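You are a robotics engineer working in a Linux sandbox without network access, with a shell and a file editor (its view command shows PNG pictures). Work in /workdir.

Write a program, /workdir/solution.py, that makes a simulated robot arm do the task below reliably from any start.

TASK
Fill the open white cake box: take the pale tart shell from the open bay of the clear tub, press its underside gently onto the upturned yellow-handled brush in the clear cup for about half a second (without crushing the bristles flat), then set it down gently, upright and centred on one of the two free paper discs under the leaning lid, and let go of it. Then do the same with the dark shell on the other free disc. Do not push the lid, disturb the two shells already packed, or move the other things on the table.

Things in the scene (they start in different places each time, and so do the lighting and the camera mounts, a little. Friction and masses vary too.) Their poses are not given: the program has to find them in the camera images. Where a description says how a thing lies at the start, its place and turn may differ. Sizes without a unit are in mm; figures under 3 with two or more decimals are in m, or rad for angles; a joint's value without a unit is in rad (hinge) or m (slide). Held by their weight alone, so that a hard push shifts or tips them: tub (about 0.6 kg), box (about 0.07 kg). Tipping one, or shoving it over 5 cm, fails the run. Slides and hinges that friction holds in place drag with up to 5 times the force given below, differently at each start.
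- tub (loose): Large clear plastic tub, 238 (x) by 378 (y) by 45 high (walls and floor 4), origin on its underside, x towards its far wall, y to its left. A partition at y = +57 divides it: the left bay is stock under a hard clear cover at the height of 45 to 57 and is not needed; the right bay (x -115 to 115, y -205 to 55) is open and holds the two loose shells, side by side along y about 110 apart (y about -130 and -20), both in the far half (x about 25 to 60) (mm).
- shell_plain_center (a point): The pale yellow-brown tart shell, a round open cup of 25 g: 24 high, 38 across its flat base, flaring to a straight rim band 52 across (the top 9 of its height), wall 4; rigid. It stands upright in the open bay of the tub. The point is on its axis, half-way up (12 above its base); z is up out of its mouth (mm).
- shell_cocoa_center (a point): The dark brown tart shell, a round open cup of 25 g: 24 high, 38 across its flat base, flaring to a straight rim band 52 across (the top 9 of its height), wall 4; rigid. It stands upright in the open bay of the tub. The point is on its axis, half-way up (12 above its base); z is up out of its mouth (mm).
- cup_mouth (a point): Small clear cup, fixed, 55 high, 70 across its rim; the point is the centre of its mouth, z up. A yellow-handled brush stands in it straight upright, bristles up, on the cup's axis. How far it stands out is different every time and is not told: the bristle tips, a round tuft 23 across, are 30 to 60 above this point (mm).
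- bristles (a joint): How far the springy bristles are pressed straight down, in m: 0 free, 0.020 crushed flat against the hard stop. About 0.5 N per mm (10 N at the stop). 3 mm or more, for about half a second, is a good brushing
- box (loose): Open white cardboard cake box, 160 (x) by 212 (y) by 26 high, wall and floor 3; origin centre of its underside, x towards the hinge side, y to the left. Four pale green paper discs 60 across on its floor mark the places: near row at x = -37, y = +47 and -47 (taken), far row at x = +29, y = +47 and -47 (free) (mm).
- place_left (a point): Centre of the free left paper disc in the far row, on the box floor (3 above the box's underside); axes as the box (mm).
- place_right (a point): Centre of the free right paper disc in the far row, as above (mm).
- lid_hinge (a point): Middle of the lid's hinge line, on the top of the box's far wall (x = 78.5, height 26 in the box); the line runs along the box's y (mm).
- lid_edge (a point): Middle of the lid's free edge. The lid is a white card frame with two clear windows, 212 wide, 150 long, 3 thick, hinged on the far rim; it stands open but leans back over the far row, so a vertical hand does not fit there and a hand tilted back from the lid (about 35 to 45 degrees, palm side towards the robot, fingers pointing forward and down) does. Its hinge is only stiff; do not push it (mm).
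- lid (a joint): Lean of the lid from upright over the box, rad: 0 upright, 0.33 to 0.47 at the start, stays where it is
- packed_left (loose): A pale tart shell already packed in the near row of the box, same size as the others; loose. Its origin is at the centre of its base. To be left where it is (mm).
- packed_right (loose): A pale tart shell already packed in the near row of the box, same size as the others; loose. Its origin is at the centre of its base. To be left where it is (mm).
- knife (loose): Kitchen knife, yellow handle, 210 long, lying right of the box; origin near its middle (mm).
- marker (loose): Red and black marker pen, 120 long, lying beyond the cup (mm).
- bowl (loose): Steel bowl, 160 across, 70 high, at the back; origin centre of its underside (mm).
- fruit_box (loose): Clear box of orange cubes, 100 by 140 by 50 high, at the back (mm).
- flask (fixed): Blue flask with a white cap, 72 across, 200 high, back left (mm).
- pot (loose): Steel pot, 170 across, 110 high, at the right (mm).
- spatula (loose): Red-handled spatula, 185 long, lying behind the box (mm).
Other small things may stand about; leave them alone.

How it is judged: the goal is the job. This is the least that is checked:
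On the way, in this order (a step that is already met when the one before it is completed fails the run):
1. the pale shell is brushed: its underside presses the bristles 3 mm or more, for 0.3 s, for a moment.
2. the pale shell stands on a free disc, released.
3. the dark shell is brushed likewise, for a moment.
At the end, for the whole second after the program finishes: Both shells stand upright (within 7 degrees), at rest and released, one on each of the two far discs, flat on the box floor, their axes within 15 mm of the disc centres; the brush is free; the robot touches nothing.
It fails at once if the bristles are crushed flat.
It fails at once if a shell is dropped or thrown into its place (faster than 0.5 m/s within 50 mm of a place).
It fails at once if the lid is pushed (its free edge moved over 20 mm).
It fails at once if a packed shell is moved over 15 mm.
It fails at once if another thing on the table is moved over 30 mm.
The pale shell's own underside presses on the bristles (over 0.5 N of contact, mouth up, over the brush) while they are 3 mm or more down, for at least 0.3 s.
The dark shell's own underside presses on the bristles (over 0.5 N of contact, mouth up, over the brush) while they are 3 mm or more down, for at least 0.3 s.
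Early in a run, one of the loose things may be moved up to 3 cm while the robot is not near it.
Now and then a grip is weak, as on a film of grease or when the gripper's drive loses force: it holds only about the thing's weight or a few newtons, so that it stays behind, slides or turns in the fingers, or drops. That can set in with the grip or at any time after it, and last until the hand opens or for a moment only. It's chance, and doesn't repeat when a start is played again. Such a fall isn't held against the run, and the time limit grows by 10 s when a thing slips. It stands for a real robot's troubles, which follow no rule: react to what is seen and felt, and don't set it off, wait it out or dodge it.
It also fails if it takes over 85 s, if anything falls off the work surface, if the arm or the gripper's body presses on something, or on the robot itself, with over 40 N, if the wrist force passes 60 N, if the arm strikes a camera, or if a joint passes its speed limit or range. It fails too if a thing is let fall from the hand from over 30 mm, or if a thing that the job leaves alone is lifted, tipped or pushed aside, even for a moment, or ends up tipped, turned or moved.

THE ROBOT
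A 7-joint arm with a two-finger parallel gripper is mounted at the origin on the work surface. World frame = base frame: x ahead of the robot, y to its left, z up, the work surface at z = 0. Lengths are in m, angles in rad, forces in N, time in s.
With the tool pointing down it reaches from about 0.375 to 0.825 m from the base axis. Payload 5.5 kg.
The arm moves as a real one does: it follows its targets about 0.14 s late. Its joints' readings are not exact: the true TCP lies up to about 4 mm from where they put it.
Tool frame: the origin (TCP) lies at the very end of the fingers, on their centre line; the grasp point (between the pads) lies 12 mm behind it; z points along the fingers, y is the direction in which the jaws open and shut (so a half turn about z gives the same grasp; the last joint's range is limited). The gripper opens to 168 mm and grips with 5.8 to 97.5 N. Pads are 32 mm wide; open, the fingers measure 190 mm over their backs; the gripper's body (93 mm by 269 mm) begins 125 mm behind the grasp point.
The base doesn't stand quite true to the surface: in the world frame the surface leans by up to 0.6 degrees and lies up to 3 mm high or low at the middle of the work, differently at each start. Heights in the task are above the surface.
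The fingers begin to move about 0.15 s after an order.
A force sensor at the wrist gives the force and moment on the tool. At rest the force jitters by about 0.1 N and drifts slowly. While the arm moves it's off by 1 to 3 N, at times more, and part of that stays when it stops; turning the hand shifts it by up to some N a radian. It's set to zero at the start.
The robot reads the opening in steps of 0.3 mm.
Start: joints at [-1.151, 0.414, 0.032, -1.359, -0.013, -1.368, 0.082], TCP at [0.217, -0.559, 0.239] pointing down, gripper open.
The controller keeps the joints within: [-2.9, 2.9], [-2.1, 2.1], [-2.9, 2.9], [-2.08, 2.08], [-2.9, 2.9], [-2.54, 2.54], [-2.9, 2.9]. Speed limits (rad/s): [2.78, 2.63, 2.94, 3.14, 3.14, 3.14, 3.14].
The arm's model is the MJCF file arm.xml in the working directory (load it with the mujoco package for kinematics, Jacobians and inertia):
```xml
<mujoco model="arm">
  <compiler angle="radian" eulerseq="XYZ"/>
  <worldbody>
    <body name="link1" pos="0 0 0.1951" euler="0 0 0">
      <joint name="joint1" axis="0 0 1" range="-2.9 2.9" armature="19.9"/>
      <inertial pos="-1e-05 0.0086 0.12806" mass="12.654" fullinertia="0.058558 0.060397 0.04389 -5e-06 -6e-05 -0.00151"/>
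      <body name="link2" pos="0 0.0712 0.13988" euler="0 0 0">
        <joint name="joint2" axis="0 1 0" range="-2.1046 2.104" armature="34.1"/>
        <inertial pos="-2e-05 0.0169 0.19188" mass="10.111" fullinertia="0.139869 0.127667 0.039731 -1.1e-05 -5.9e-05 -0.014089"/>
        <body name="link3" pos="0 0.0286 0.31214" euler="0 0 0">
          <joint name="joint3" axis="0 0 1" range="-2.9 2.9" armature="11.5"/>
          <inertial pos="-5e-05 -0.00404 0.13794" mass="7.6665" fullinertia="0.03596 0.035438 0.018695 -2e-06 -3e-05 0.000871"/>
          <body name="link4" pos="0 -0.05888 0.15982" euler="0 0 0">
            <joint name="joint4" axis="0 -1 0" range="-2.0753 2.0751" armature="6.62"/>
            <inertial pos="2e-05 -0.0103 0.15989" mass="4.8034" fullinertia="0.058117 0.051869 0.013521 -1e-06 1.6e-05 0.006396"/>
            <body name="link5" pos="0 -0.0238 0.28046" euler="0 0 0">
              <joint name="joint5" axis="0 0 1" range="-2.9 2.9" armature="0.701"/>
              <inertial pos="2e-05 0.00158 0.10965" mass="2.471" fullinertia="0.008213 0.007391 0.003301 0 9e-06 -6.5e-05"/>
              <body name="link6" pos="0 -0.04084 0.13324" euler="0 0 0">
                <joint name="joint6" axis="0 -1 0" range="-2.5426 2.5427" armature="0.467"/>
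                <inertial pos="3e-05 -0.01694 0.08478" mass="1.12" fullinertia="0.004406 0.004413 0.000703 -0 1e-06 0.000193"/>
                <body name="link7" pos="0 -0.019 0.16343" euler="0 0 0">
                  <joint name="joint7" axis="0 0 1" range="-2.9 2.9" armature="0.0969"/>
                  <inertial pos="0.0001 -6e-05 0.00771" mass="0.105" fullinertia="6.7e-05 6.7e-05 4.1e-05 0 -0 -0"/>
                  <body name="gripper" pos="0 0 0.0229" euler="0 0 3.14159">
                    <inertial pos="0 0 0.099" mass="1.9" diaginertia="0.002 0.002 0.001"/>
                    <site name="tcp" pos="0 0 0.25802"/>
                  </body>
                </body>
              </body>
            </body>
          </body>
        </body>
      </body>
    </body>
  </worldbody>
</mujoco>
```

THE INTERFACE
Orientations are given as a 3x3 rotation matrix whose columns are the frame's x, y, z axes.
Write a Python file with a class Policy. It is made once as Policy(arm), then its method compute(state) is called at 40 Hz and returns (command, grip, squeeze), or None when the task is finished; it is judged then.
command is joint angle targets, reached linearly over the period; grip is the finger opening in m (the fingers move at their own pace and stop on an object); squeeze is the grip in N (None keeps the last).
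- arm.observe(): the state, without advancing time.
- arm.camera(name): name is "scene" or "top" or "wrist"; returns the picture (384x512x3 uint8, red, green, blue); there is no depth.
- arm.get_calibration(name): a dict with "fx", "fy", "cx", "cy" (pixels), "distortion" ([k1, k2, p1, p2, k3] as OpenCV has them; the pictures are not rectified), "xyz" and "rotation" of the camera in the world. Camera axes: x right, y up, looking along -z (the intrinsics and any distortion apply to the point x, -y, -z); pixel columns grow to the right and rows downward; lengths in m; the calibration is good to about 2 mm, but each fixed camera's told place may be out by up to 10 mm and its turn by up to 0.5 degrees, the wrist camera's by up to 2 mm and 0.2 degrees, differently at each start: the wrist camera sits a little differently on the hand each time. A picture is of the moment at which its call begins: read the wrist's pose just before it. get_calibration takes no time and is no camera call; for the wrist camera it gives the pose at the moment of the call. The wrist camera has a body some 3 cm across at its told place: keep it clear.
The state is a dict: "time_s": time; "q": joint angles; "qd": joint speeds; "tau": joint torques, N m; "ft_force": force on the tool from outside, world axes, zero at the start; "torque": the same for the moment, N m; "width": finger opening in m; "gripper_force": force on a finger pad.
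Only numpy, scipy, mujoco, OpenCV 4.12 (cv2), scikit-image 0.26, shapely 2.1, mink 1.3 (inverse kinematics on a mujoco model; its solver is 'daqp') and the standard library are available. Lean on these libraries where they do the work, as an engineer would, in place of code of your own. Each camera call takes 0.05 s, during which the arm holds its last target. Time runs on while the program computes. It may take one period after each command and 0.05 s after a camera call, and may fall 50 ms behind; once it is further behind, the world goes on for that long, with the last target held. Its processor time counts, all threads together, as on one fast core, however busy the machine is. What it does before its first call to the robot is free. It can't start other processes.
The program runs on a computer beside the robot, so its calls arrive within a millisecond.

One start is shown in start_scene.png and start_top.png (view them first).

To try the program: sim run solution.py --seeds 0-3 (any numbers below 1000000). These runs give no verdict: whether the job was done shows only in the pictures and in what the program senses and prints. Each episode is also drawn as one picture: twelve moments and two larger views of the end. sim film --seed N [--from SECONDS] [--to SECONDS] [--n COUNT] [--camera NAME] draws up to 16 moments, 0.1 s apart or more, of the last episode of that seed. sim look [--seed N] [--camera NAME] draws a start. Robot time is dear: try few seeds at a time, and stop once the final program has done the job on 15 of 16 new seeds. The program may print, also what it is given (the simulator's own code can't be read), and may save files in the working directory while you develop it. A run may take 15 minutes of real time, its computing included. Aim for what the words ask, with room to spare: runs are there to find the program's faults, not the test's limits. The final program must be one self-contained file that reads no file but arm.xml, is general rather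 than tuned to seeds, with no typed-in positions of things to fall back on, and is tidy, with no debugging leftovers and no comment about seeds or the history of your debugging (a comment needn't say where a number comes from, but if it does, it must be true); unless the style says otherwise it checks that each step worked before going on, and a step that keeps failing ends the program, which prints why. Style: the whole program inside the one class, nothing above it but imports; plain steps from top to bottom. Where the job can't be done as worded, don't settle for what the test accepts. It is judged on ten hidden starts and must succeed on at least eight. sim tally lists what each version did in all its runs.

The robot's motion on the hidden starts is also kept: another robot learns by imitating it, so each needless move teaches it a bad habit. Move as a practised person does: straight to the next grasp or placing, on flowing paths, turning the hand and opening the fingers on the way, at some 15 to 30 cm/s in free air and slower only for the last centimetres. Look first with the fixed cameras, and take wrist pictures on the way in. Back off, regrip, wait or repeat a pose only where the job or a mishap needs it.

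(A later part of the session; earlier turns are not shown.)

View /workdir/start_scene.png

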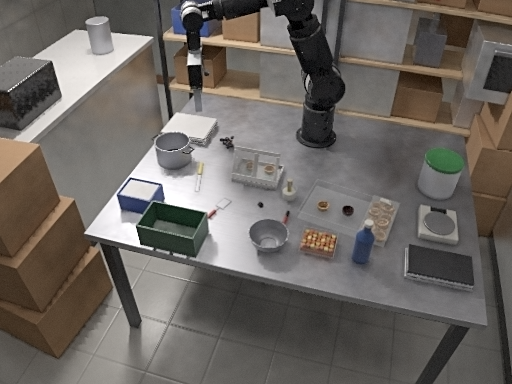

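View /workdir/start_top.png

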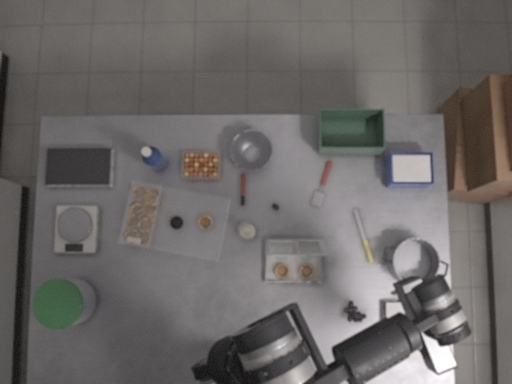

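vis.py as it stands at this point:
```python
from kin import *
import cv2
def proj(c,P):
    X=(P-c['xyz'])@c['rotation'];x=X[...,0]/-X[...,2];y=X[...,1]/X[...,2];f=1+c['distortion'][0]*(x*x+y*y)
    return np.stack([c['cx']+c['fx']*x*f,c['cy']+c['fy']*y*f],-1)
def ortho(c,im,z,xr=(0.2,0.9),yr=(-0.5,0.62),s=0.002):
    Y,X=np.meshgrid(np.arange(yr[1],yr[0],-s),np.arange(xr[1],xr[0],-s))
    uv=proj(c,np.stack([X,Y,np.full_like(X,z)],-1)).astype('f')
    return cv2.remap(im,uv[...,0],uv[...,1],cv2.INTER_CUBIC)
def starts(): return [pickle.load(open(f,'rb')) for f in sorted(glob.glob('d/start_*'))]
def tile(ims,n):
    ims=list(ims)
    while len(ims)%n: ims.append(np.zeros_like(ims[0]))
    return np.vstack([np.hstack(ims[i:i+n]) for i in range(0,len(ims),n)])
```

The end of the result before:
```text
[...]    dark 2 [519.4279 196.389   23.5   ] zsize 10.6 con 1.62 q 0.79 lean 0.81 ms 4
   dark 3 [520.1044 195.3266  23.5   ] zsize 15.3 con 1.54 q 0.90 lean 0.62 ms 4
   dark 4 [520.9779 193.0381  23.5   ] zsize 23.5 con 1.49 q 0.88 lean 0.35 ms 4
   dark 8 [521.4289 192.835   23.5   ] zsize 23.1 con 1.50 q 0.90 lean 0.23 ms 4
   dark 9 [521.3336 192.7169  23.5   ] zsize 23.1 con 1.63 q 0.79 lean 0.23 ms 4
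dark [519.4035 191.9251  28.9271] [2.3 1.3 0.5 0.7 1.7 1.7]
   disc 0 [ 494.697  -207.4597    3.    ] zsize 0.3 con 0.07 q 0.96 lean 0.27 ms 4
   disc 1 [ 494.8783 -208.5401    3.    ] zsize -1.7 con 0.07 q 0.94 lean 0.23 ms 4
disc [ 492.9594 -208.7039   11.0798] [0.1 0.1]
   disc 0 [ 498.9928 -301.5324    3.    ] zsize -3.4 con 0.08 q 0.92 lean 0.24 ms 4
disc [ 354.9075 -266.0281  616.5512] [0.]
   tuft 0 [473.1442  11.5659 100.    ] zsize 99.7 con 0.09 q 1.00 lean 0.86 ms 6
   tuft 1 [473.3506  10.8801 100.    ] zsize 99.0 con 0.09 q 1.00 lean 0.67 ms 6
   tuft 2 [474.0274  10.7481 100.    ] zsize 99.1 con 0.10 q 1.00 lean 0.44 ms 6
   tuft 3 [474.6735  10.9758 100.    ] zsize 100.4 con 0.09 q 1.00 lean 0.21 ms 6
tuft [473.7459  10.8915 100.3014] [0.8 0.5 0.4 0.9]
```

```bash
cd /workdir; cat > solution.py <<'E'
import itertools

import cv2
import mink
import mujoco
import numpy as np
from skimage.feature import peak_local_max


class Policy:
    """Brushes the pale and then the dark tart shell and sets them in the cake box.

    A hand pose is (x, y, z, heading, tilt, elbow): the place of the base of the shell
    that the hand holds or is about to hold, the direction in which the fingers point,
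    their lean from the vertical, and the angle of joint 3. A shell is picked up with
    the tilt at which it will go under the lid, so it stays upright all the way.
    """

    class Stop(Exception):
        """The job cannot go on."""

    class Slip(Exception):
        """The shell is no longer held properly."""

    # Motion
    PERIOD = 0.025
    BLEND = 0.35                    # time over which one stroke flows into the next
    FAST, NEAR, SLOW, TOUCH = 0.27, 0.16, 0.06, 0.02
    TURN = 1.1                      # rad/s
    ELBOW = -1.2                    # swung out, the elbow lets the wrist come close to the base
    FOLD = 2.055                    # furthest bend of joint 4
    TILTS = np.radians(np.arange(28, 19, -1))
    HOVER = 0.10

    # Grip
    BAND = 0.0195                   # middle of the rim band above the shell's base
    ON_PAD = np.array([0.005, 0.0, -0.0055])    # where that lies in the tool frame
    OPEN, SQUEEZE = 0.069, 20.0

    # Round things: radius, height above the base, colour weights that mark the outline,
    # and the slope of view at which the near side stops showing a clean outline.
    ROUND = {
        "pale": (0.0255, 0.022, (1.0, 0.0, -1.0), 0.3),
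        "dark": (0.0255, 0.022, (0.0, -0.5, -0.5), 0.3),
        "left": (0.0300, 0.0, (-1.0, 0.7, 0.3), 9.0),
        "right": (0.0300, 0.0, (-1.0, 0.7, 0.3), 9.0),
        "brush": (0.0115, 0.0, (0.5, 0.5, -1.0), 0.12),
    }
    CELL = 0.002                    # plan views: cell size, and the robot's side of the table
    PLAN = np.stack(np.meshgrid(np.arange(0.2, 0.9, CELL), np.arange(-0.6, 0.65, CELL), indexing="ij"), -1)

    def __init__(self, arm):
        self.arm = arm
        cv2.setNumThreads(1)
        model = mujoco.MjModel.from_xml_path("arm.xml")
        model.jnt_range[:] *= 0.985
        model.jnt_range[3] = -self.FOLD, self.FOLD
        self.model, self.data = model, mujoco.MjData(model)
        self.config = mink.Configuration(model)
        self.tool_task = mink.FrameTask("tcp", "site", position_cost=1.0, orientation_cost=0.1)
        self.elbow_task = mink.PostureTask(model, cost=[0, 0, 0.03, 0, 0, 0, 0])
        self.limits = [mink.ConfigurationLimit(model)]
        self.hand_points = self.hand_outline()
        self.where, self.views, self.height = {}, {}, {}
        self.grip, self.held, self.in_hand = self.OPEN, None, np.zeros(3)
        self.steps = self.job()

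    def compute(self, state):
        self.state = state
        try:
            return next(self.steps, None)
        except self.Stop as reason:
            print(f"Stopped at {state['time_s']:.1f} s: {reason}")
            return None

    # ------------------------------------------------------------------ the job

    def job(self):
        self.survey()
        self.start_motion()
        for shell, disc in (("pale", "right"), ("dark", "left")):
            yield from self.pack(shell, disc)
        yield from self.settle()
        print(f"Both shells brushed and packed in {self.state['time_s']:.1f} s.")

    def pack(self, shell, disc):
        brushed = False
        for _ in range(4):
            try:
                yield from self.pick(shell, self.tilt_for(disc))
                if not brushed:
                    yield from self.brush()
                    brushed = True
                yield from self.place(disc)
                return
            except self.Slip as what:
                print(f"{self.state['time_s']:.1f} s: the {shell} shell {what}; taking it again.")
                yield from self.recover(shell)
        raise self.Stop(f"the {shell} shell could not be packed in four tries")

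    def pick(self, shell, tilt):
        heading = self.heading_for(self.where[shell], tilt, shell)
        planned = self.where[shell]

        def grasp():
            nonlocal heading, planned
            if np.linalg.norm(self.where[shell] - planned) > 0.012:
                planned = self.where[shell]
                heading = self.heading_for(planned, tilt, shell)
            return np.array([*self.where[shell], heading, tilt, self.ELBOW])

        self.views[shell] = []
        self.grip = self.OPEN
        yield from self.travel(lambda: self.backed_off(grasp(), self.HOVER), list(self.ROUND))
        yield from self.move(lambda: self.backed_off(grasp(), 0.028), self.NEAR, [shell])
        if not self.views[shell]:
            raise self.Slip("is not where it was seen")
        yield from self.move(grasp, self.SLOW, [shell])
        yield from self.settle()

        self.grip = 0.0
        yield from self.wait_for_fingers()
        if abs(self.state["width"] - 0.052) > 0.004:
            raise self.Slip(f"was not gripped by its rim (opening {self.state['width'] * 1000:.0f} mm)")
        self.held, self.picked_at, self.in_hand = shell, self.goal.copy(), np.zeros(3)
        self.check_hold()
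        yield from self.move(self.goal + [0, 0, 0.065, 0, 0, 0], self.NEAR)

    def brush(self):
        tilt = self.goal[4]
        heading = self.heading_for(self.where["brush"], tilt, "brush")

        def over(gap):
            return self.carrying(self.where["brush"] + [0, 0, gap], heading, tilt)

        yield from self.travel(lambda: over(0.04), ["brush", "left", "right"])
        if len(self.views["brush"]) < 2:
            raise self.Stop("the wrist camera did not see the brush")
        self.check_hold()
        yield from self.move(over(0.008), self.NEAR / 2)
        yield from self.move(over(0.004), self.TOUCH)
        free = self.force()
        yield from self.move(over(-0.013), self.TOUCH, until=lambda: self.force() - free > 2.2)
        yield from self.wait(0.6)
        push = self.force() - free
        print("push", push)
        if push < 1.8:
            raise self.Slip("gave way on the brush")
        yield from self.move(over(0.03), self.NEAR * 0.75)

    def place(self, disc):
        tilt = self.goal[4]

        def spot(gap=0.0):
            return self.carrying(self.where[disc] + [0, 0, gap], self.box_heading(), tilt)

        discs = ["left", "right"]
        yield from self.travel(lambda: self.backed_off(spot(), self.HOVER), discs)
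        if not self.views[disc]:
            raise self.Stop(f"the wrist camera did not see the {disc} disc")
        self.check_hold()
        yield from self.move(lambda: self.backed_off(spot(), 0.028), self.NEAR, discs)
        yield from self.move(spot(0.006), self.SLOW)
        yield from self.move(spot(0.003), self.TOUCH / 2)
        free = self.force()
        touched = yield from self.move(spot(-0.012), self.TOUCH / 2, until=lambda: self.force() - free > 2.0)
        print("touched", touched, self.goal[2] - spot()[2])
        shell = self.held
        yield from self.let_go()
        self.where[shell], self.views[shell] = self.where[disc].copy(), []
        yield from self.settle()
        self.look([shell])
        if not self.views[shell] or np.linalg.norm((self.where[shell] - self.where[disc])[:2]) > 0.009:
            raise self.Slip("does not stand centred on its disc")

    def let_go(self):
        self.grip, self.held = self.OPEN, None
        yield from self.wait_for_fingers()
        down = self.goal.copy()
        yield from self.move(self.backed_off(down, 0.028), self.SLOW * 1.5)
        yield from self.move(self.backed_off(down, self.HOVER), self.NEAR)

    def recover(self, shell):
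        raise self.Stop("no recovery")
        yield

    # ------------------------------------------------------------------ touch

    def force(self):
        return self.state["ft_force"][2]

    def wait_for_fingers(self):
        start, last = self.clock, self.state["width"]
        while self.clock - start < 1.5:
            yield self.command()
            width = self.state["width"]
            if self.grip > 0 and width > self.grip - 0.005:
                return
            if self.grip == 0 and self.state["gripper_force"] > 0.7 * self.SQUEEZE and abs(width - last) < 0.0004:
                return
            last = width

    def check_hold(self):
        pose = self.measured_pose()
        found = self.find_round(self.wrist_shot(), self.held, pose[:3], 0.012)
        if found is not None:
            off = self.rotation(pose[3]).T @ (found[0] - pose[:3])[:2]
            self.in_hand[:2] = off
            print("held", self.clock, off * 1000, found[1:])
        else:
            print("held not seen", self.clock)

    # ------------------------------------------------------------------ planning

    @staticmethod
    def rotation(angle):
        return np.array([[np.cos(angle), -np.sin(angle)], [np.sin(angle), np.cos(angle)]])

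    def tool(self, pose):
        """TCP and tool axes of a hand pose."""
        heading, tilt = pose[3:5]
        ahead = np.array([np.cos(heading), np.sin(heading), 0.0])
        up = np.array([0.0, 0.0, 1.0])
        axes = np.column_stack([np.cos(tilt) * ahead + np.sin(tilt) * up, [ahead[1], -ahead[0], 0.0],
                                np.sin(tilt) * ahead - np.cos(tilt) * up])
        return pose[:3] + self.BAND * up - axes @ self.ON_PAD, axes

    def measured_tool(self):
        self.data.qpos[:] = self.state["q"]
        mujoco.mj_kinematics(self.model, self.data)
        return self.data.site_xpos[0].copy(), self.data.site_xmat[0].reshape(3, 3).copy()

    def measured_pose(self):
        tcp, axes = self.measured_tool()
        base = tcp + axes @ self.ON_PAD - [0, 0, self.BAND]
        return np.array([*base, np.arctan2(axes[0, 1], -axes[1, 1]), np.arcsin(axes[2, 0]), self.state["q"][2]])

    def carrying(self, point, heading, tilt):
        """The hand pose that brings the base of the held shell to a point."""
        offset = [*self.rotation(heading) @ self.in_hand[:2], self.in_hand[2]]
        return np.array([*(point - offset), heading, tilt, self.ELBOW])

    @staticmethod
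    def backed_off(pose, rise):
        """A pose on the way in: steep at first, then along the fingers and so along the lid."""
        back = max(0.25 * rise, rise * np.tan(pose[4]) - 0.007)
        return pose + [-back * np.cos(pose[3]), -back * np.sin(pose[3]), rise, 0, 0, 0]

    def box_heading(self):
        across = self.where["left"] - self.where["right"]
        return np.arctan2(-across[0], across[1])

    def joints(self, pose, guess, rounds=2):
        tcp, axes = self.tool(pose)
        self.tool_task.set_target(mink.SE3.from_rotation_and_translation(mink.SO3.from_matrix(axes), tcp))
        self.elbow_task.set_target(np.full(7, pose[5]))
        self.config.update(guess)
        for _ in range(rounds):
            step = mink.solve_ik(self.config, [self.tool_task, self.elbow_task], 1.0, "daqp",
                                 damping=1e-5, limits=self.limits)
            self.config.integrate_inplace(step * min(1.0, 0.4 / (np.abs(step).max() + 1e-9)), 1.0)
        return self.config.q

    def tilt_for(self, disc):
        """The largest tilt with which the arm reaches the disc square to the lid."""
        q = np.array([0.0, 0.9, self.ELBOW, -1.9, 1.5, -1.0, -1.8])
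        for tilt in self.TILTS:
            q = self.joints(np.array([*self.where[disc], self.box_heading(), tilt, self.ELBOW]), q, 4)
            if q[3] > 0.012 - self.FOLD:
                break
        return tilt

    def reach_margin(self, pose):
        """How far the wrist is inside the zone in which the arm can hold it."""
        tcp, axes = self.tool(pose)
        wrist = tcp - 0.444 * axes[:, 2] - [0, 0, 0.335]
        span = np.linalg.norm(wrist)
        return min(span - 0.35, 0.8 - span, np.hypot(*wrist[:2]) - 0.3)

    def heading_for(self, point, tilt, target):
        """The heading that leaves the hand room at a point, with the least turning."""
        obstacles = self.obstacles(target)
        outward = np.arctan2(point[1], point[0])
        ends = self.goal[3], self.box_heading()

        def cost(heading):
            pose = np.array([*point, heading, tilt, self.ELBOW])
            poses = [pose, self.backed_off(pose, 0.03), self.backed_off(pose, self.HOVER)]
            room = self.clearance(poses, obstacles)
            reach = min(self.reach_margin(p) for p in poses)
            turning = sum((heading - end) ** 2 for end in ends) if self.held else 2 * (heading - ends[1]) ** 2
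            return 300 * max(0.0, 0.018 - room) + 200 * max(0.0, 0.02 - reach) + 0.3 * turning

        return min(outward + np.radians(np.arange(0, 91, 5)), key=cost)

    @staticmethod
    def hand_outline():
        """Points on the open fingers, the gripper's body and the boss under it (tool frame)."""
        fingers = [(x, side * y, -z) for side in (-1, 1) for x in (-0.016, 0.016)
                   for z in np.r_[0:0.06:0.01, 0.06:0.14:0.02] for y in (0.035, 0.046 if z < 0.045 else 0.055)]
        body = itertools.product((-0.03, 0.03), np.linspace(-0.135, 0.135, 10), (-0.14, -0.2, -0.255))
        boss = itertools.product((-0.064,), (-0.015, 0.015), (-0.137, -0.165))
        return np.array([*fingers, *body, *boss])

    def obstacles(self, skip=None):
        """Blocks (centre, axes, half sizes) that the hand keeps clear of."""
        blocks = []

        def add(origin, heading, centre, half, lean=0.0):
            turn, tip = np.eye(3), np.eye(3)
            turn[:2, :2] = self.rotation(heading)
            tip[::2, ::2] = self.rotation(lean)
            blocks.append(([*origin[:2], 0.0] + turn @ centre, turn @ tip, half))

        tub = self.tub, self.tub_heading
        add(*tub, (0.117, -0.02, 0), (0.002, 0.189, 0.045))
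        add(*tub, (-0.117, -0.02, 0), (0.002, 0.189, 0.045))
        add(*tub, (0, -0.207, 0), (0.119, 0.002, 0.045))
        add(*tub, (0, 0.112, 0), (0.119, 0.057, 0.057))
        box = (self.where["left"] + self.where["right"]) / 2, self.box_heading()
        for centre, half in (((0.0495, 0, 0), (0.002, 0.106, 0.026)), ((-0.1075, 0, 0), (0.002, 0.106, 0.026)),
                             ((-0.029, 0.1045, 0), (0.08, 0.002, 0.026)), ((-0.029, -0.1045, 0), (0.08, 0.002, 0.026))):
            add(*box, centre, half)
        for lean in (0.33, 0.47):
            add(*box, (0.0495 - 0.075 * np.sin(lean), 0, 0.026 + 0.075 * np.cos(lean)), (0.002, 0.106, 0.075), lean)
        for side in (-1, 1):
            add(*box, (-0.066, side * 0.047, 0), (0.024, 0.024, 0.027))
        for shell in {"pale", "dark"} - {skip, self.held}:
            for heading in (0, np.pi / 4):
                add(self.where[shell], heading, (0, 0, 0), (0.022, 0.022, 0.028))
        if skip != "brush":
            tips = self.where["brush"][2] if len(self.views["brush"]) > 1 else 0.115
            add(self.where["brush"], 0, (0, 0, 0), (0.033, 0.033, 0.055))
            add(self.where["brush"], 0, (0, 0, 0), (0.012, 0.012, tips))
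        for flask in self.flasks:
            add(flask, 0, (0, 0, 0), (0.04, 0.04, 0.2))
        return [np.array(column) for column in zip(*blocks)]

    def clearance(self, poses, obstacles):
        """Least distance from the hand, and the shell in it, to the obstacles."""
        points = []
        for pose in poses:
            tcp, axes = self.tool(pose)
            points.append(tcp + self.hand_points @ axes.T)
            if self.held:
                points.append(pose[:3] + [(0.026, 0, 0), (-0.026, 0, 0), (0, 0.026, 0), (0, -0.026, 0), (0, 0, 0)])
        centres, axes, halves = obstacles
        outside = np.abs((np.vstack(points) - centres[:, None]) @ axes) - halves[:, None]
        x, y, z = outside.transpose(2, 0, 1)
        apart = np.sqrt(np.maximum(x, 0) ** 2 + np.maximum(y, 0) ** 2 + np.maximum(z, 0) ** 2)
        return (apart + np.minimum(np.maximum(np.maximum(x, y), z), 0)).min()

    # ------------------------------------------------------------------ motion

    @staticmethod
    def to_polar(pose):
        """Strokes run in radius and bearing about the base, which keeps the wrist within reach."""
        return np.array([np.hypot(*pose[:2]), np.arctan2(pose[1], pose[0]), *pose[2:]])

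    @staticmethod
    def from_polar(polar):
        return np.array([polar[0] * np.cos(polar[1]), polar[0] * np.sin(polar[1]), *polar[2:]])

    def start_motion(self):
        self.state = self.arm.observe()
        self.q, self.goal = self.state["q"].copy(), self.measured_pose()
        self.origin, self.strokes = self.to_polar(self.goal), []
        self.clock, self.last_time, self.last_look = 0.0, self.state["time_s"], 0.0

    def planned(self, time):
        """The pose at a time: the sum of all strokes, each eased in and out."""
        def ramp(t):
            u = max(t / self.BLEND, 0.0)
            return self.BLEND * (u - 0.5 if u > 1 else u ** 3 - u ** 4 / 2)

        return self.from_polar(self.origin + sum(
            step * (ramp(time - start) - ramp(time - start - span)) / span for start, span, step in self.strokes))

    def add_stroke(self, goal, span):
        while self.strokes and sum(self.strokes[0][:2]) + self.BLEND < self.clock - 0.2:
            self.origin = self.origin + self.strokes.pop(0)[2]
        self.strokes.append((self.clock, span, self.to_polar(goal) - self.to_polar(self.goal)))
        self.goal = goal

    def halt(self):
        self.goal = self.planned(self.clock)
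        self.origin, self.strokes = self.to_polar(self.goal), []

    def command(self, lead=0.0):
        now = self.arm.observe()["time_s"] + self.PERIOD
        self.clock += np.clip(now - self.last_time, self.PERIOD, 3 * self.PERIOD)
        self.last_time = now
        if self.held and self.state["width"] < 0.046:
            raise self.Slip("has dropped")
        if np.linalg.norm(self.state["ft_force"]) > 30:
            raise self.Stop("the hand has run into something")
        self.q = self.joints(self.planned(self.clock + lead), self.q)
        return self.q, self.grip, self.SQUEEZE

    def move(self, target, speed, watch=(), until=None):
        """One stroke, which the next flows out of. Returns whether `until` ended it.

        The target may be a function; it is then followed as wrist pictures of the watched
        things come in.
        """
        aim = target if callable(target) else lambda: target
        goal = aim()
        step = self.to_polar(goal) - self.to_polar(self.goal)
        length = np.linalg.norm(step[:3] * [1, np.hypot(*goal[:2] + self.goal[:2]) / 2, 1])
        end = self.clock + max(length / speed, np.abs(step[3:]).max() / self.TURN, 0.05)
        self.add_stroke(goal, end - self.clock)
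        while self.clock < end - self.PERIOD / 2:
            if watch and self.clock - self.last_look > 0.3:
                yield self.command(lead=self.PERIOD)        # runs ahead, as the picture holds the target
                self.look(watch)
                self.add_stroke(aim(), max(end - self.clock, 0.15))
            yield self.command()
            if until and until():
                self.halt()
                return True
        return False

    def travel(self, aim, watch):
        """Goes through free air, by way of one more point if the direct way is blocked."""
        start, end = self.to_polar(self.goal), self.to_polar(aim())
        obstacles = self.obstacles()
        need = min(0.025, *(self.clearance([self.from_polar(p)], obstacles) - 0.003 for p in (start, end)))
        span = np.hypot(*(aim() - self.goal)[:2]) + 1e-3
        ways = [(0.5, 0.0, 0.0)] + sorted(
            itertools.product((0.25, 0.5, 0.75), (0.0, -0.04, -0.08), (0.0, 0.03, 0.06, 0.1)),
            key=lambda w: sum(np.linalg.norm([share * span, *w[1:]]) for share in (w[0], 1 - w[0])))[3:]
        best = -np.inf, None
        for share, inward, rise in ways:
            via = start + share * (end - start) + [inward, 0, rise, 0, 0, 0]
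            count = int(span / 0.03) + 4
            path = np.vstack([np.linspace(start, via, int(count * share) + 1, endpoint=False),
                              np.linspace(via, end, int(count * (1 - share)) + 2)])
            if inward and self.reach_margin(self.from_polar(via)) < 0:
                continue
            room = self.clearance([self.from_polar(p) for p in path], obstacles)
            if room > best[0]:
                best = room, self.from_polar(via) if inward or rise else None
            if room >= need:
                break
        print("travel", round(self.clock, 2), share, inward, rise, round(need, 3), round(best[0], 3), aim().round(3))
        if best[1] is not None:
            yield from self.move(best[1], self.FAST, watch)
        yield from self.move(aim, self.FAST, watch)

    def wait(self, seconds):
        end = self.clock + seconds
        while self.clock < end:
            yield self.command()

    def settle(self):
        yield from self.wait(max([start + span + self.BLEND for start, span, _ in self.strokes], default=0) - self.clock)

    # ------------------------------------------------------------------ sight

    @staticmethod
    def project(camera, points):
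        local = (points - camera["xyz"]) @ camera["rotation"]
        depth = np.maximum(-local[..., 2], 1e-3)
        x, y = local[..., 0] / depth, -local[..., 1] / depth
        k1, k2, p1, p2, k3 = camera["distortion"]
        r2 = np.minimum(x * x + y * y, 2.0)
        gain = 1 + r2 * (k1 + r2 * (k2 + r2 * k3))
        u = x * gain + 2 * p1 * x * y + p2 * (r2 + 2 * x * x)
        v = y * gain + 2 * p2 * x * y + p1 * (r2 + 2 * y * y)
        return np.stack([camera["cx"] + camera["fx"] * u, camera["cy"] + camera["fy"] * v], -1).astype(np.float32)

    def shot(self, name):
        """Calibration, white-balanced picture and the mask of usable pixels."""
        camera = self.arm.get_calibration(name)
        picture = self.arm.camera(name).astype(np.float32) + 8
        grey = np.median((picture[:240:6, ::6] / picture[:240:6, ::6, 1:2]).reshape(-1, 3), 0)
        return camera, picture / grey, np.ones(picture.shape[:2], np.uint8)

    def wrist_shot(self, hide_shell=False):
        self.state = self.arm.observe()
        tcp, axes = self.measured_tool()
        camera, picture, usable = self.shot("wrist")
        half = self.state["width"] / 2
        parts = [tcp + np.array(list(itertools.product((-0.018, 0.018), side * np.array(y), z))) @ axes.T
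                 for side in (-1, 1) for y, z in (((half, half + 0.014), (0.001, -0.05)),
                                                  ((half + 0.002, half + 0.022), (-0.045, -0.137)))]
        if hide_shell:
            parts.append(self.measured_pose()[:3] + [(*self.rotation(a) @ (0.031, 0), 0.02) for a in np.arange(12) * np.pi / 6])
        for part in parts:
            cv2.fillConvexPoly(usable, cv2.convexHull(self.project(camera, part).round().astype(np.int32)), 0)
        usable[int(self.project(camera, tcp + axes @ (0.032, 0, -0.137))[1]):] = 0
        return camera, picture, usable

    def sample(self, shot, places, height):
        """Colours at places (x, y) of a level plane, and which of them are in view."""
        camera, picture, usable = shot
        pixels = self.project(camera, np.concatenate([places, np.full(places.shape[:-1] + (1,), height)], -1))
        return (cv2.remap(picture, pixels, None, cv2.INTER_LINEAR, borderMode=cv2.BORDER_REPLICATE),
                cv2.remap(usable, pixels, None, cv2.INTER_NEAREST))

    @staticmethod
    def likeness(name, colours):
        """How much each colour is that of a thing, whatever the brightness of the light."""
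        red, green, blue = np.log(colours).transpose(2, 0, 1)
        if name == "pale":
            warm, ruddy = red - blue, red - green
            return np.clip(warm - 2 * np.maximum(0, ruddy - 0.62 * warm) - 3 * np.maximum(0, 0.2 * warm - ruddy), 0, 0.5)
        if name == "dark":
            return 0.3 * (red - 1.5 * green - 0.5 * blue)
        if name == "brush":
            cream = np.minimum(green - blue, 0.44 - (green - blue))
            return np.clip(cream - 2 * np.maximum(0, np.abs(red - green) - 0.1), 0, 0.2)
        return np.clip(green - red, 0, 0.15)

    def survey(self):
        """Finds everything roughly with the fixed cameras."""
        top, scene = self.shot("top"), self.shot("scene")
        plan, colours = self.PLAN, self.sample(top, self.PLAN, 0.02)[0]
        colours = colours / np.median((colours / colours[..., 1:2])[::4, ::4].reshape(-1, 3), 0)

        def blur(image, size):
            return cv2.GaussianBlur(image, (0, 0), size / self.CELL)

        def best(score):
            return plan[np.unravel_index(score.argmax(), score.shape)], score.max()

        def within(origin, heading, half):
            return np.all(np.abs((plan - origin) @ self.rotation(heading)) < half, -1)

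        def at(image, place):
            return image[tuple(np.clip((place - plan[0, 0]) / self.CELL, 0, np.array(image.shape) - 1).astype(int))]

        # The tub, by the oblong of stock in its left bay.
        pastry = self.likeness("pale", blur(colours, 0.003))
        stock = np.clip((pastry[::2, ::2] - 0.03) / 0.12, 0, 1)
        grid = np.mgrid[-34:35, -34:35].transpose(1, 2, 0) * 2 * self.CELL
        fits = []
        for heading in np.radians(np.arange(-45, 46, 2.5)):
            local = np.abs(grid @ self.rotation(heading))
            inner, outer = (np.clip((half - local) / 0.004 + 0.5, 0, 1).prod(-1) for half in ((0.105, 0.048), (0.12, 0.063)))
            score = cv2.filter2D(stock, -1, inner / inner.sum() - 0.5 * (outer - inner) / (outer - inner).sum())
            fits.append((score.max(), heading, plan[::2, ::2][np.unravel_index(score.argmax(), score.shape)]))
        score, self.tub_heading, middle = max(fits, key=lambda fit: fit[0])
        if score < 0.4:
            raise self.Stop("the top camera does not show the tub")
        along = self.rotation(self.tub_heading)[:, 1]
        self.tub = middle - 0.113 * along
        bay = within(self.tub - 0.08 * along, self.tub_heading, (0.11, 0.115))
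        in_tub = within(self.tub - 0.02 * along, self.tub_heading, (0.13, 0.2))

        # The two loose shells.
        pale_blobs = blur(pastry, 0.014) - blur(pastry, 0.03)
        darkness = self.likeness("dark", colours)
        for shell, blobs in (("pale", pale_blobs), ("dark", blur(darkness, 0.012) - blur(darkness, 0.035))):
            place, score = best(blobs * bay)
            if score < 0.04:
                raise self.Stop(f"the top camera does not show the {shell} shell")
            self.expect(shell, place, 0.004, 0.004)

        # The box, by the two packed shells with green discs beyond them.
        paper = blur(self.likeness("left", colours), 0.012)
        peaks = [plan[tuple(p)] for p in peak_local_max(pale_blobs * ~in_tub, min_distance=12, num_peaks=12)]
        fits = [(0.0,)]
        for left, right in itertools.permutations(peaks, 2):
            if left[1] > right[1] and abs(np.linalg.norm(left - right) - 0.094) < 0.012:
                ahead = self.rotation(-np.pi / 2) @ (left - right) / np.linalg.norm(left - right)
                fits.append((min(at(pale_blobs, p) + 2 * at(paper, p + 0.06 * ahead) for p in (left, right)),
                             left + 0.066 * ahead, right + 0.066 * ahead))
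        score, *discs = max(fits, key=lambda fit: fit[0])
        if score < 0.06:
            raise self.Stop("the top camera does not show the box")
        self.expect("left", discs[0], 0.003, 0.004)
        self.expect("right", discs[1], 0.003, 0.004)
        in_box = within(np.mean(discs, 0) - self.rotation(self.box_heading()) @ (0.029, 0), self.box_heading(), (0.1, 0.125))

        # The brush: a faintly yellow spot in both cameras, with no strong colour close by.
        yellow = []
        for shot in (top, scene):
            red, green, blue = np.log(self.sample(shot, plan, 0.06)[0]).transpose(2, 0, 1)
            tint = green - blue - np.maximum(0, red - green - 0.03)
            tint = np.maximum(tint - np.median(tint[::4, ::4]), -0.02)
            yellow.append(blur(tint, 0.01) - blur(tint, 0.025))
        strong = blur(np.ptp(np.log(colours), axis=-1), 0.005) > 0.17
        gaudy = cv2.dilate(strong.astype(np.uint8), cv2.getStructuringElement(cv2.MORPH_ELLIPSE, (25, 25))) > 0
        place, score = best(np.minimum(*yellow) * ~(in_tub | in_box | gaudy))
        if score < 0.008:
            raise self.Stop("the fixed cameras do not show the brush")
        self.expect("brush", place, 0.1, 0.03)

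        # The flask is the one tall thing near the tub.
        place, score = best(blur(np.log(colours[..., 2] / colours[..., 0]), 0.02) * (np.linalg.norm(plan - self.tub, axis=-1) < 0.5))
        self.flasks = [top[0]["xyz"][:2] + (place - top[0]["xyz"][:2]) * 0.96] if score > 0.15 else []

    def expect(self, name, place, height, doubt):
        self.where[name], self.views[name], self.height[name] = np.array([*place, height]), [], (height, doubt)

    def find_round(self, shot, name, near, reach):
        """Finds a round thing in a picture. Returns its centre at the height of `near`, and its relative size."""
        radius, rise, weights, slope = self.ROUND[name]
        height, eye = near[2] + rise, shot[0]["xyz"]
        lean = (near - eye)[:2] / (eye[2] - height)

        # Roughly: the disc that stands out most against the ring around it.
        cell = radius / 12
        count = int(reach / cell) + 17
        grid = np.mgrid[-count:count + 1, -count:count + 1].transpose(1, 2, 0) * cell
        colours, seen = self.sample(shot, near[:2] + grid, height)
        seen = seen.astype(np.float32)
        alike = self.likeness(name, colours) * seen
        kernel = grid[count - 17:count + 18, count - 17:count + 18]
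        distance = np.linalg.norm(kernel, axis=-1)
        ring = (distance > 1.1 * radius) & (distance < 1.4 * radius) & (kernel @ lean > -slope * distance)
        means, cover = [], 1.0
        for area in (distance < 0.95 * radius, ring):
            total, share = (cv2.filter2D(image, -1, area / area.sum())[17:-17, 17:-17] for image in (alike, seen))
            means.append(total / (share + 1e-3))
            cover = np.minimum(cover, share)
        contrast = (means[0] - means[1]) * (cover > 0.4)
        if contrast.max() < (0.1 if rise else 0.03):
            return None
        centre = near[:2] + grid[17:-17, 17:-17][np.unravel_index(contrast.argmax(), contrast.shape)]

        # Exactly: a circle through the edge points found along spokes.
        angles = np.arange(64) * np.pi / 32
        spokes = np.column_stack([np.cos(angles), np.sin(angles)])
        spokes = spokes[spokes @ lean > -slope]
        outline = radius + (0.004 * np.maximum(0, -spokes @ lean) if rise else np.zeros(len(spokes)))
        terms, offsets, size = np.column_stack([spokes, outline]), np.arange(-10, 11) * 0.0004, 1.0
        for _ in range(3):
            colours, seen = self.sample(shot, centre + (size * outline[:, None] + offsets)[..., None] * spokes[:, None], height)
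            profile = cv2.GaussianBlur(colours @ np.array(weights), (7, 1), 1.5, borderType=cv2.BORDER_REPLICATE)
            drop = -np.gradient(profile, axis=1)
            peak = np.maximum(drop - 0.6 * drop.max(1, keepdims=True), 0)
            edge = peak @ offsets / (peak.sum(1) + 1e-9)
            clear = seen.all(1) & (drop.max(1) > 0.3 * np.median(drop.max(1)))
            trust = clear * 1.0
            for _ in range(5):
                change = np.linalg.solve(terms.T @ (terms * trust[:, None]) + np.diag([1e-3, 1e-3, 2e-3]),
                                         terms.T @ (trust * edge) - [0, 0, 2e-3 * (size - 1)])
                misfit = edge - terms @ change
                trust = clear / (1 + (misfit / 0.0006) ** 2)
            centre, size = centre + change[:2], size + change[2]
        on_circle = spokes[clear & (np.abs(misfit) < 0.001)]
        if len(on_circle) < max(20, 0.7 * seen.all(1).sum()) or np.linalg.norm(on_circle.mean(0)) > 0.72:
            return None
        return np.array([*centre, near[2]]), size, len(on_circle), contrast.max()

    def look(self, names):
        """Takes a wrist picture and improves the places of the named things with it."""
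        self.last_look = self.clock
        shot = self.wrist_shot(hide_shell=bool(self.held))
        eye = shot[0]["xyz"]
        for name in names:
            near = self.where[name]
            if np.linalg.norm((near - eye)[:2]) > 0.85 * (eye - near)[2]:
                continue
            found = self.find_round(shot, name, near, 0.05 if name == "brush" and not self.views[name] else 0.04)
            if found is not None:
                self.views[name].append((eye - [0, 0, self.ROUND[name][1]], found[0]))
                self.triangulate(name)
                self.note(name, found)

    def note(self, name, found):
        pass

    def triangulate(self, name):
        """Crosses the lines of sight to a thing, forgetting old ones if it has moved."""
        views, (height, doubt) = self.views[name], self.height[name]
        while True:
            eyes, points = (np.array(column) for column in zip(*views))
            slopes = (points - eyes)[:, :2] / (points - eyes)[:, 2:]
            level = points[:, :2] - slopes * points[:, 2:]
            error = 0.0005 + 0.002 * np.linalg.norm(eyes - eyes[-1], axis=1)
            rows = np.concatenate([np.broadcast_to(np.eye(2), (len(views), 2, 2)), -slopes[..., None]], -1)
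            point = np.linalg.lstsq(np.vstack([*(rows / error[:, None, None]), [0, 0, 1 / doubt]]),
                                    np.r_[(level / error[:, None]).ravel(), height / doubt], rcond=None)[0]
            if np.all(np.linalg.norm(rows @ point - level, axis=1) < 3.5 * error) and abs(point[2] - height) < 3.5 * doubt:
                break
            views.pop(0)
        self.where[name] = point
E
cat > dev.py <<'E'
import sys,pickle,time,numpy as np,os,importlib
sys.path.insert(0,'/workdir')
import solution
np.set_printoptions(precision=2,suppress=True,linewidth=160)
class Spy:
    def __init__(s,arm,log): s.a=arm;s.log=log
    def observe(s): return s.a.observe()
    def get_calibration(s,n): return s.a.get_calibration(n)
    def camera(s,n):
        st=s.a.observe();c=s.a.get_calibration(n);im=s.a.camera(n);s.log['pics'].append((n,st,c,im));return im
class Policy(solution.Policy):
    def __init__(s,arm):
        s.log=dict(pics=[],st=[],notes=[]);super().__init__(Spy(arm,s.log))
    def note(s,name,found):
        s.log['notes'].append((s.state['time_s'],len(s.log['pics'])-1,name,found,s.where[name].copy(),len(s.views[name])))
    def compute(s,st):
        try: r=super().compute(st)
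        except Exception:
            import traceback;traceback.print_exc(file=sys.stdout);r=None
        if r is not None: s.log['st'].append((st,r[0].copy(),r[1],s.planned(s.clock),s.held))
        else:
            k='%05d'%(abs(hash(tuple(s.log['pics'][0][2]['xyz'])))%100000);print('log',k)
            s.log['where']=s.where
            pickle.dump(s.log,open('d/log_%s.pkl'%k,'wb'))
        return r
E
cat > off.py <<'E'
from vis import *
import solution,time
class A:
    def __init__(s,D):s.D=D
    def get_calibration(s,n):return s.D[n][0]
    def camera(s,n):return s.D[n][1]
    def observe(s):return s.D['st']
ims=[]
for D in starts():
    p=solution.Policy(A(D));t=time.process_time();p.survey();t=time.process_time()-t;p.start_motion()
    o=ortho(*D['top'],.02,xr=(.2,.9),yr=(-.55,.65),s=.003);px=lambda p:(int((.65-p[1])/.003),int((.9-p[0])/.003))
    for k,v in p.where.items():cv2.circle(o,px(v),12,(255,0,0) if k=='brush' else (0,255,0))
    for f in p.flasks:cv2.circle(o,px(f),12,(255,255,0))
    ims.append(o);t1=time.process_time();th=[p.tilt_for(k) for k in('right','left')];t2=time.process_time()
    hs=[p.heading_for(p.where[k],x,k) for k,x in zip(('pale','dark','brush'),th+th)];t3=time.process_time()
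    print('%.2f %.3f %.3f'%(t,t2-t1,t3-t2),np.degrees(th).round(),np.degrees(hs).round(),[round(float(1e3*p.clearance([np.array([*p.where[k],h,x,0])],p.obstacles(k)))) for k,h,x in zip(('pale','dark','brush'),hs,th+th)],p.where['brush'])
cv2.imwrite('d/m.png',tile(ims,5)[...,::-1])
E
python off.py
```

View /workdir/d/m.png

```text
0.35 0.002 0.027 [28. 28.] [93. 30. 50.] [18, 27, 53] [0.426 0.    0.1  ]
0.34 0.002 0.028 [28. 28.] [69. 91. 42.] [32, 14, 54] [0.478 0.018 0.1  ]
0.34 0.002 0.027 [28. 28.] [22. 36. 28.] [27, 20, 108] [ 0.462 -0.1    0.1  ]
0.32 0.002 0.027 [28. 28.] [ 88. 107.  28.] [18, 18, 73] [ 0.524 -0.016  0.1  ]
0.31 0.001 0.022 [28. 28.] [13. 35. 33.] [25, 8, 106] [ 0.446 -0.096  0.1  ]
0.29 0.001 0.019 [28. 28.] [ 68. 104.  34.] [11, 12, 77] [ 0.5   -0.006  0.1  ]
0.31 0.006 0.032 [28. 23.] [46. 82. 29.] [21, 13, 33] [ 0.498 -0.052  0.1  ]
0.34 0.002 0.033 [28. 28.] [60. 72.  6.] [14, 26, 79] [ 0.572 -0.04   0.1  ]
0.33 0.002 0.030 [28. 28.] [11. 44. 35.] [26, 18, 102] [ 0.454 -0.076  0.1  ]
0.32 0.001 0.019 [28. 28.] [60. 83. 21.] [20, 18, 98] [ 0.486 -0.118  0.1  ]
0.28 0.001 0.021 [28. 28.] [74. 84.  5.] [36, 19, 55] [ 0.562 -0.146  0.1  ]
0.28 0.003 0.025 [28. 26.] [114.  70.   8.] [14, 18, 80] [0.65 0.09 0.1 ]
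0.30 0.002 0.027 [28. 28.] [29. 97. 22.] [18, 17, 35] [ 0.5  -0.12  0.1 ]
0.32 0.003 0.026 [28. 28.] [17. 95. 29.] [31, 17, 88] [ 0.498 -0.048  0.1  ]
0.33 0.002 0.027 [28. 28.] [66. 36.  7.] [21, 13, 88] [0.678 0.084 0.1  ]
0.29 0.002 0.020 [28. 28.] [ 69. 100.   9.] [19, 12, 60] [ 0.584 -0.01   0.1  ]
0.32 0.002 0.031 [28. 28.] [45. 77.  5.] [19, 23, 48] [0.612 0.05  0.1  ]
0.32 0.002 0.031 [28. 28.] [35. 15. 33.] [18, 23, 62] [ 0.436 -0.094  0.1  ]
0.32 0.002 0.028 [28. 28.] [19. 64. -6.] [37, 19, 79] [ 0.64  -0.068  0.1  ]
0.29 0.002 0.025 [28. 28.] [13. 72. 31.] [27, 18, 31] [ 0.47  -0.072  0.1  ]
0.29 0.002 0.021 [28. 28.] [15. 68. 39.] [18, 18, 64] [ 0.474 -0.006  0.1  ]
0.34 0.002 0.030 [28. 28.] [ 26. 106.  -2.] [32, 19, 41] [ 0.576 -0.126  0.1  ]
0.37 0.003 0.030 [28. 28.] [62. 54. -6.] [21, 47, 72] [ 0.596 -0.062  0.1  ]
0.36 0.002 0.029 [28. 28.] [ 7. 34. 57.] [19, 20, 20] [ 0.474 -0.108  0.1  ]
0.37 0.003 0.038 [28. 27.] [63. 97. 25.] [18, 19, 57] [ 0.5  -0.09  0.1 ]
0.35 0.004 0.037 [28. 28.] [89. 66. -2.] [18, 15, 143] [ 0.628 -0.072  0.1  ]
0.37 0.002 0.032 [28. 28.] [14. 74. 26.] [45, 9, 30] [ 0.492 -0.078  0.1  ]
0.38 0.002 0.036 [28. 28.] [ 71.  25. -12.] [24, 16, 74] [ 0.592 -0.124  0.1  ]
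```

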